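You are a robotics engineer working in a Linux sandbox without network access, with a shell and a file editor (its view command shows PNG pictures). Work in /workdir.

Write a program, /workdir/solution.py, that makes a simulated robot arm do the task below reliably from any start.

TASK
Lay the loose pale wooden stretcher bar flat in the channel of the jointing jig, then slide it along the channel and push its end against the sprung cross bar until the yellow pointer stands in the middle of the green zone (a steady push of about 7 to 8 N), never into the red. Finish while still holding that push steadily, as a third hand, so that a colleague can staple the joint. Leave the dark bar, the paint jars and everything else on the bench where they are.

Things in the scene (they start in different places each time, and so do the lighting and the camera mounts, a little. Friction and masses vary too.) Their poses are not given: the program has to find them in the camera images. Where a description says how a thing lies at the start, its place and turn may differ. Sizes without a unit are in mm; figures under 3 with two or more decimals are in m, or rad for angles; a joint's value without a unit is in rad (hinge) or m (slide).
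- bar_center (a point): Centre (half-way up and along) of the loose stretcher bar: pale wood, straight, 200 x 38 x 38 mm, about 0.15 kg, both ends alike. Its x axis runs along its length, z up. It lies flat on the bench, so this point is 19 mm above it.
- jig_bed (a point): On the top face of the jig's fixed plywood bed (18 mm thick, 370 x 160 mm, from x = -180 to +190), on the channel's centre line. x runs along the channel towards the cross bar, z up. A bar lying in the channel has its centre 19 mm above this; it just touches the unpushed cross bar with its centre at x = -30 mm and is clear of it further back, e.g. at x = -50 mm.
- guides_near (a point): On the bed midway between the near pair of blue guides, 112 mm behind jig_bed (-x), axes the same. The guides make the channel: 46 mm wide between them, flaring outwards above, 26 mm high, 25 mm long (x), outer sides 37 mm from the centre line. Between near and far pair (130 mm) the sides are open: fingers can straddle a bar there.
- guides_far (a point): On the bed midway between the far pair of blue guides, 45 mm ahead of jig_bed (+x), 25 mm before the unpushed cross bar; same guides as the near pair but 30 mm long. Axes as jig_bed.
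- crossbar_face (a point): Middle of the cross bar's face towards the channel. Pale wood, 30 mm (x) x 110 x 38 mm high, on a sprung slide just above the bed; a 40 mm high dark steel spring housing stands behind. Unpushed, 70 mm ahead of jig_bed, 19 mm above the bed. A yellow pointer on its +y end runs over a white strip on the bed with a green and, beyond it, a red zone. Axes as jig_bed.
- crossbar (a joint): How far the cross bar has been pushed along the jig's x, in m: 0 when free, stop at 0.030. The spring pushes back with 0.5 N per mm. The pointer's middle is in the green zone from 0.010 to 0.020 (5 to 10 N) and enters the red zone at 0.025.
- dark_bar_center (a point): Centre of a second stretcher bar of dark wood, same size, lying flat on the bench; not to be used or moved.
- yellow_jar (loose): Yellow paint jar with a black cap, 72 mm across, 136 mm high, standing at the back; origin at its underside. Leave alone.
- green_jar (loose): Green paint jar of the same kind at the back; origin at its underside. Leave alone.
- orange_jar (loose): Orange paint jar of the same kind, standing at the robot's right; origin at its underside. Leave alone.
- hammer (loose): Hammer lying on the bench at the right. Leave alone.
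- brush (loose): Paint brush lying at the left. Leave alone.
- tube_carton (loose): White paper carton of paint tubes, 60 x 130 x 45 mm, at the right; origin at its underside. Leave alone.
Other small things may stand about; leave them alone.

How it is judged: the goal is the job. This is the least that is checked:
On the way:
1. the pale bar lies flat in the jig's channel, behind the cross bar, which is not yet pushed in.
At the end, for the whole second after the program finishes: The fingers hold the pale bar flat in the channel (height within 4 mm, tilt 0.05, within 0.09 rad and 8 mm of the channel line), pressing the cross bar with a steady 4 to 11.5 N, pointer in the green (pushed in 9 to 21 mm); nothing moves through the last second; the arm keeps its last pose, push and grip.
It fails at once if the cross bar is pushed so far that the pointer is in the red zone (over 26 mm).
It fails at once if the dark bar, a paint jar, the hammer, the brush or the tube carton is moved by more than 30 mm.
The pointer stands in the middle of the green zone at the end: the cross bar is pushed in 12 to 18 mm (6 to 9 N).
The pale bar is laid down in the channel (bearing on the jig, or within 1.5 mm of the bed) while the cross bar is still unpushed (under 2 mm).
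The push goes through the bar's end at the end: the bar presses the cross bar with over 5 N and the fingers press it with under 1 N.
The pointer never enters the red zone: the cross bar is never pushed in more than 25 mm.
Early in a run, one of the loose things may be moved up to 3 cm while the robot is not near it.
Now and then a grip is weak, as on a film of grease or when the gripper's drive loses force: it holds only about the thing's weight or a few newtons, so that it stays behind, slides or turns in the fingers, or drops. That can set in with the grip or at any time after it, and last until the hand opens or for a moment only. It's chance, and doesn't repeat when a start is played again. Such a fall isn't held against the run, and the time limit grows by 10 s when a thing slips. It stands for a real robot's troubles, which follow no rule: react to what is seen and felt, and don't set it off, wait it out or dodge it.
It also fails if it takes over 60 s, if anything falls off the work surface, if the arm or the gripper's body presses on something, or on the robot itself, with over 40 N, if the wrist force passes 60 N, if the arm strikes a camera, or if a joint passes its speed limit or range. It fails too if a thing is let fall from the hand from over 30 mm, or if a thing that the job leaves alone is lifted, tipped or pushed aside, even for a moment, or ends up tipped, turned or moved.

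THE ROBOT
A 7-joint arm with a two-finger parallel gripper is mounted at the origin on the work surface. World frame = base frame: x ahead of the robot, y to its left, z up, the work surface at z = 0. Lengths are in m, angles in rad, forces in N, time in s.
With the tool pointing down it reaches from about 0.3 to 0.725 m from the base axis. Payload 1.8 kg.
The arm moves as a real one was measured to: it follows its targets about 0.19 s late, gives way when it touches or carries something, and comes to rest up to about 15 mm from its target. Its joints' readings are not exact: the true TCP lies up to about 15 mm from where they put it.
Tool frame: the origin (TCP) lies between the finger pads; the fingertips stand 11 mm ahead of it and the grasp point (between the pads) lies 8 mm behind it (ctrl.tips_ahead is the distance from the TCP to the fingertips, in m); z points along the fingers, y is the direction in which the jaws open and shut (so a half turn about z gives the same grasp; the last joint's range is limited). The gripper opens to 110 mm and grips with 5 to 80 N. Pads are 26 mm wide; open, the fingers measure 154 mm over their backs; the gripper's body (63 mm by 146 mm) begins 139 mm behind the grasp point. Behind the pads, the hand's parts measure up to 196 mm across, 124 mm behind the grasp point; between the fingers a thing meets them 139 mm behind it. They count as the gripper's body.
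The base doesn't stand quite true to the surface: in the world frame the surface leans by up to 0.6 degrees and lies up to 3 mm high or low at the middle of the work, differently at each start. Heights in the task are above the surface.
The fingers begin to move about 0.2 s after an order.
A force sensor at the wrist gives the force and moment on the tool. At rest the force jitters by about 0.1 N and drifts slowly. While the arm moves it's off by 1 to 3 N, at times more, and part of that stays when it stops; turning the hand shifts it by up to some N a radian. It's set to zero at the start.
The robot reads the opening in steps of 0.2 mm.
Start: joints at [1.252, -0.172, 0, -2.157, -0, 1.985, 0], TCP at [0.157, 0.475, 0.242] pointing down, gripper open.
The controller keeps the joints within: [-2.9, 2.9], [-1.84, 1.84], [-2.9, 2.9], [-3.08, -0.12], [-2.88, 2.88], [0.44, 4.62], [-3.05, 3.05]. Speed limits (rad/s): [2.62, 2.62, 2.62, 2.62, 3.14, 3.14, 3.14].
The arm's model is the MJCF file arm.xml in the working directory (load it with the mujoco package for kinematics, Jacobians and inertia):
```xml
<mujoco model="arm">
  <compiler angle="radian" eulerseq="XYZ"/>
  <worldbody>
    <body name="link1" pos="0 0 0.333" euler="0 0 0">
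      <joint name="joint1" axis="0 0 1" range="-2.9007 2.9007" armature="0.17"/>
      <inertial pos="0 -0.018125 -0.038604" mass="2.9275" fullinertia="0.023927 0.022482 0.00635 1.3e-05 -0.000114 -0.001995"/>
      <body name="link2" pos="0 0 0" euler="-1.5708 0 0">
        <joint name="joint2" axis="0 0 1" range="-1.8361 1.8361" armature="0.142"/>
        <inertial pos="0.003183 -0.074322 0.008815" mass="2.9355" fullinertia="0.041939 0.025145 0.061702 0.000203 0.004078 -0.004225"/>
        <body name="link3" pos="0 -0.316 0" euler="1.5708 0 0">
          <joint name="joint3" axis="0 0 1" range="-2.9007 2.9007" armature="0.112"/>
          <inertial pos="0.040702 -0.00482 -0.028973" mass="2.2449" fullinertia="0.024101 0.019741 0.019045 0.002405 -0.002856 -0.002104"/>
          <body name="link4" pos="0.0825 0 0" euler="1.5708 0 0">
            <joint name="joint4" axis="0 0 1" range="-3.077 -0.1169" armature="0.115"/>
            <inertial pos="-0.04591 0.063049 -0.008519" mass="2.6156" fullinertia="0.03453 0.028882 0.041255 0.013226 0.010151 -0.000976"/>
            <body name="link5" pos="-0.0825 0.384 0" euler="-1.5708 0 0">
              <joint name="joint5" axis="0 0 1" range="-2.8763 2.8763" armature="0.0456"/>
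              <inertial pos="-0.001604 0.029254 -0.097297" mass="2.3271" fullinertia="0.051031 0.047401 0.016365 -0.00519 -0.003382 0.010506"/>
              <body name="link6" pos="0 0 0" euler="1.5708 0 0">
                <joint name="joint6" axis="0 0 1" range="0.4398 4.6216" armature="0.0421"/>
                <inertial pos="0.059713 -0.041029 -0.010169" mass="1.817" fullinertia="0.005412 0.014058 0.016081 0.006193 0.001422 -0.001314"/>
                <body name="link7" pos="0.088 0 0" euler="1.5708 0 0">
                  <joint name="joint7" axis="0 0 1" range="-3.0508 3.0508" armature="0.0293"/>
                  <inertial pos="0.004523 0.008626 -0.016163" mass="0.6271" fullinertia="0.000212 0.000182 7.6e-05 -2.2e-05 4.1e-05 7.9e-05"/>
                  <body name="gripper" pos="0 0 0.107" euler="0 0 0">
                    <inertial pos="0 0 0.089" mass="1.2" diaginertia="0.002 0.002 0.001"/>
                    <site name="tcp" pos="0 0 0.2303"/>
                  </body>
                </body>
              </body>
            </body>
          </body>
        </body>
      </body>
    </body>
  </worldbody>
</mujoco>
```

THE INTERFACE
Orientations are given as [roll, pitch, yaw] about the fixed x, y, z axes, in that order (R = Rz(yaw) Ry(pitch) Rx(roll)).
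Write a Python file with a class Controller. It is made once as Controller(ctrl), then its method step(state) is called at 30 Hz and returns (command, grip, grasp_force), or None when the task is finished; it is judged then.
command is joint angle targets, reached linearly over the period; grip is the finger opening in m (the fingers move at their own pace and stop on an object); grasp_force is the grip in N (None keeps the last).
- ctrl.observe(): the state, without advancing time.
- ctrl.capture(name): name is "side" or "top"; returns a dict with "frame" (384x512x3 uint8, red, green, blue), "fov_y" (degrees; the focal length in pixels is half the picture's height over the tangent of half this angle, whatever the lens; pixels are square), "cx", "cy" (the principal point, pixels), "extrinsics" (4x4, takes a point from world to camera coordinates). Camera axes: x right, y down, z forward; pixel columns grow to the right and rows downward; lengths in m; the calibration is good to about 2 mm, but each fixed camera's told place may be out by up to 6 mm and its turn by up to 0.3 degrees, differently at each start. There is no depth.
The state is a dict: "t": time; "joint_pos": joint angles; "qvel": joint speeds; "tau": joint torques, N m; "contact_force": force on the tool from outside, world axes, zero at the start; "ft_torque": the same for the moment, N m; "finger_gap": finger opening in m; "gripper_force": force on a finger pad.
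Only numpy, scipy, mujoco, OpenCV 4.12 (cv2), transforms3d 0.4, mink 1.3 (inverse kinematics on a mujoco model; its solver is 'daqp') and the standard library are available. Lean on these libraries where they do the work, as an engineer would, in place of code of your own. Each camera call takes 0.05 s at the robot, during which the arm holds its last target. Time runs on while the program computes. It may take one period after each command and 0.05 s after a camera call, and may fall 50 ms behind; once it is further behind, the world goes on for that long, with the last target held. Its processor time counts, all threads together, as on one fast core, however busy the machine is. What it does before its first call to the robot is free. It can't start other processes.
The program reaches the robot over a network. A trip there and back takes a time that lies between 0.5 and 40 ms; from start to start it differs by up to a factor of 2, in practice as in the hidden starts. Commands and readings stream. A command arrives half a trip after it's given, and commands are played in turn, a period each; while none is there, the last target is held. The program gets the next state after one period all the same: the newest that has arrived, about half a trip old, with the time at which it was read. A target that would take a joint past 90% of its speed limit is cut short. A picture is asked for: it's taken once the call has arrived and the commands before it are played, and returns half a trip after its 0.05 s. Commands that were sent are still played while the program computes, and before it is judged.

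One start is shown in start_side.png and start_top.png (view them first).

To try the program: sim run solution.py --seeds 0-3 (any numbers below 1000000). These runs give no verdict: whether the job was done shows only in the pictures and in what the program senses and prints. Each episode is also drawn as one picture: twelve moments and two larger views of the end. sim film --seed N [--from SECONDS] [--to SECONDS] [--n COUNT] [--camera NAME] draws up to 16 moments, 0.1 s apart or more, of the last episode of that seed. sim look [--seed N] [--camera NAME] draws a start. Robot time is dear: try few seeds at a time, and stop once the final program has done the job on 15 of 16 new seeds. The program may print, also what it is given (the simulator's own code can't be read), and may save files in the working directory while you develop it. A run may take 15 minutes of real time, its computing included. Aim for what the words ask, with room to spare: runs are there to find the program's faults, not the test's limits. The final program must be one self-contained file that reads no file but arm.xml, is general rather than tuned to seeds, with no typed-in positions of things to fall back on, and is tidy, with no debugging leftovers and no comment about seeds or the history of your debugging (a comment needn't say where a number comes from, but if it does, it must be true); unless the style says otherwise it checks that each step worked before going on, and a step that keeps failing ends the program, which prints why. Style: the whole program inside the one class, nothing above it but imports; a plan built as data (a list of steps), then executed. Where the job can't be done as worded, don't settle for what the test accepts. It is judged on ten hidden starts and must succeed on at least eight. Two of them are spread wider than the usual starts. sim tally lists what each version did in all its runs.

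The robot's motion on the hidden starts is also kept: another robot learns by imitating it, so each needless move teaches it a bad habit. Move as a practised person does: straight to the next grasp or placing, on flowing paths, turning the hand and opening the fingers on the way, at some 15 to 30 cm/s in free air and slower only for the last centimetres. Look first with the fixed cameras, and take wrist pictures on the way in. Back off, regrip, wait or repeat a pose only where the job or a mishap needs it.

View /workdir/start_side.png

View /workdir/start_top.png

```bash
cd /workdir; ls -la; sim --help; sim run --help; sim look --help; sim film --help; nproc; python -V
```

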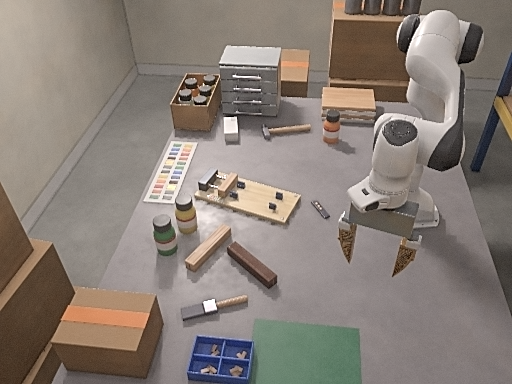

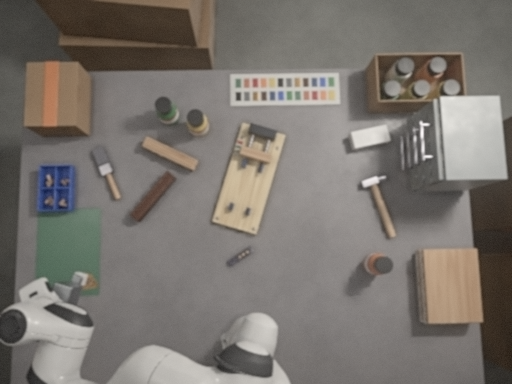

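```text
total 540
drwxr-xr-x  3 agent agent   4096 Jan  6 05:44 .
drwxr-xr-x 23 root  root    4096 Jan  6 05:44 ..
-rw-r--r--  1 agent agent   2518 Jan  1  1970 arm.xml
drwxr-xr-x  2 agent agent   4096 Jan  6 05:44 pics
-rw-r--r--  1 agent agent 291563 Jan  1  1970 start_side.png
-rw-r--r--  1 agent agent 241567 Jan  1  1970 start_top.png
usage: sim [-h] {run,look,film,tally} ...

positional arguments:
  {run,look,film,tally}

options:
  -h, --help            show this help message and exit
usage: sim run [-h] [--seeds SEEDS] [--film] program

positional arguments:
  program

options:
  -h, --help     show this help message and exit
  --seeds SEEDS
  --film
usage: sim look [-h] [--seed SEED] [--camera CAMERA]

options:
  -h, --help       show this help message and exit
  --seed SEED
  --camera CAMERA
usage: sim film [-h] [--seed SEED] [--from START] [--to STOP] [--n N]
                [--camera CAMERA]

options:
  -h, --help       show this help message and exit
  --seed SEED
  --from START
  --to STOP
  --n N
  --camera CAMERA
4
Python 3.13.15
```

```bash
cd /workdir; mkdir -p data; cat > grab.py <<'E'
import numpy as np, pickle, time, os, glob
class Controller:
    def __init__(s, ctrl):
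        s.c=ctrl
        d={n:[ctrl.capture(n) for _ in range(2)] for n in ('top','side')}
        d['state']=ctrl.observe()
        k=len(glob.glob('/workdir/data/s*.pkl'))
        pickle.dump(d,open('data/s%d_%d.pkl'%(k,int(time.time()*1000)%100000000),'wb'))
        print(k,[a for a in dir(ctrl) if a[0]!='_'],ctrl.tips_ahead,d['state'], os.getcwd())
        for n in ('top','side'): print({k:v for k,v in d[n][0].items() if k!='frame'})
    def step(s,st): return None
E
sim run grab.py --seeds 0-1; ls data pics; sim look --seed 2; sim tally
```

```text
seed 0: ran (1.6 s)
  peaks (forces smoothed over 0.04 s; joint_speed as a share of its limit): {'wrist_N': 0.04, 'joint_speed': 0.0}
  printed:
    1 ['IKError', 'capture', 'observe', 'tips_ahead'] 0.011 {'t': 0.2917, 'joint_pos': array([ 1.25199520e+00, -1.72723495e-01, -1.34416190e-04, -2.15658837e+00,
            5.82484452e-07,  1.98532375e+00,  1.60279261e-06]), 'qvel': array([-6.16743352e-05, -5.12158195e-04, -7.71816207e-04, -3.90243469e-05,
           -1.53780294e-04, -2.97454767e-04,  5.85378267e-04]), 'tau': array([ 1.39864678e-02, -2.70243966e+01, -2.04752865e-01,  2.49646020e+01,
            7.52784405e-01,  2.56140135e+00,  3.44890697e-02]), 'contact_force': array([ 0.07167055, -0.11690771, -0.068717  ]), 'ft_torque': array([ 0.0035772 , -0.00175626,  0.01512288]), 'gripper_force': 0.0, 'finger_gap': 0.11044799999999999} /workdir
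    {'fov_y': 46.5198562716801, 'cx': 250.09408580384502, 'cy': 193.59541423262257, 'extrinsics': array([[-0.00733511, -0.9999627 , -0.00456081, -0.00798737],
           [-0.99259049,  0.00783408, -0.1212549 ,  0.48149892],
           [ 0.1212861 ,  0.00363759, -0.99261093,  1.52197433],
           [ 0.        ,  0.        ,  0.        ,  1.        ]])}
    {'fov_y': 45.18725090215242, 'cx': 263.38818569840555, 'cy': 195.8041135057146, 'extrinsics': array([[-0.99270553, -0.11954571,  0.01563823,  0.47215887],
           [-0.08900949,  0.63920934, -0.76386434,  0.08911256],
           [ 0.0813206 , -0.7596843 , -0.64518735,  1.65885812],
           [ 0.        ,  0.        ,  0.        ,  1.        ]])}
seed 1: ran (1.61 s)
  peaks (forces smoothed over 0.04 s; joint_speed as a share of its limit): {'wrist_N': 0.06, 'joint_speed': 0.0}
  printed:
    0 ['IKError', 'capture', 'observe', 'tips_ahead'] 0.011 {'t': 0.3, 'joint_pos': array([ 1.25200000e+00, -1.72710844e-01, -9.14214598e-05, -2.15658480e+00,
           -1.28684351e-06,  1.98532654e+00,  8.40737100e-06]), 'qvel': array([ 4.16467937e-04, -2.66636883e-04, -7.14941080e-04, -4.21291872e-04,
           -2.02244561e-04,  3.45280095e-05,  4.71367391e-04]), 'tau': array([-1.57867535e-01, -2.67970909e+01, -4.38946381e-01,  2.49997460e+01,
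            7.46646017e-01,  2.60559206e+00,  1.67965801e-02]), 'contact_force': array([-0.03810547, -0.02659244, -0.02232345]), 'ft_torque': array([ 0.00408467,  0.00229369, -0.00334155]), 'gripper_force': 0.0, 'finger_gap': 0.11044799999999999} /workdir
    {'fov_y': 46.5198562716801, 'cx': 250.09408580384502, 'cy': 193.59541423262257, 'extrinsics': array([[-2.00708348e-02, -9.99791729e-01, -3.69590768e-03,
             1.45467533e-02],
           [-9.92586407e-01,  2.03691313e-02, -1.19822051e-01,
             4.76847142e-01],
           [ 1.19872378e-01,  1.26357913e-03, -9.92788505e-01,
             1.54286729e+00],
           [ 0.00000000e+00,  0.00000000e+00,  0.00000000e+00,
             1.00000000e+00]])}
    {'fov_y': 45.18725090215242, 'cx': 263.38818569840555, 'cy': 195.8041135057146, 'extrinsics': array([[-0.99595867, -0.08943141, -0.00826761,  0.47305423],
           [-0.05131703,  0.64219997, -0.76481747,  0.0641007 ],
           [ 0.07370816, -0.76130232, -0.64419398,  1.68103748],
           [ 0.        ,  0.        ,  0.        ,  1.        ]])}
2 run
data:
s0_14285050.pkl
s1_14285302.pkl

pics:
picture: /workdir/pics/look_1.png
version 1, grab.py: 2 runs, on seeds 0-1; peak wrist force 0 N, highest fall 0 mm, largest shift of a thing to be left alone 0 mm
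The program as it stands hasn't run.
```

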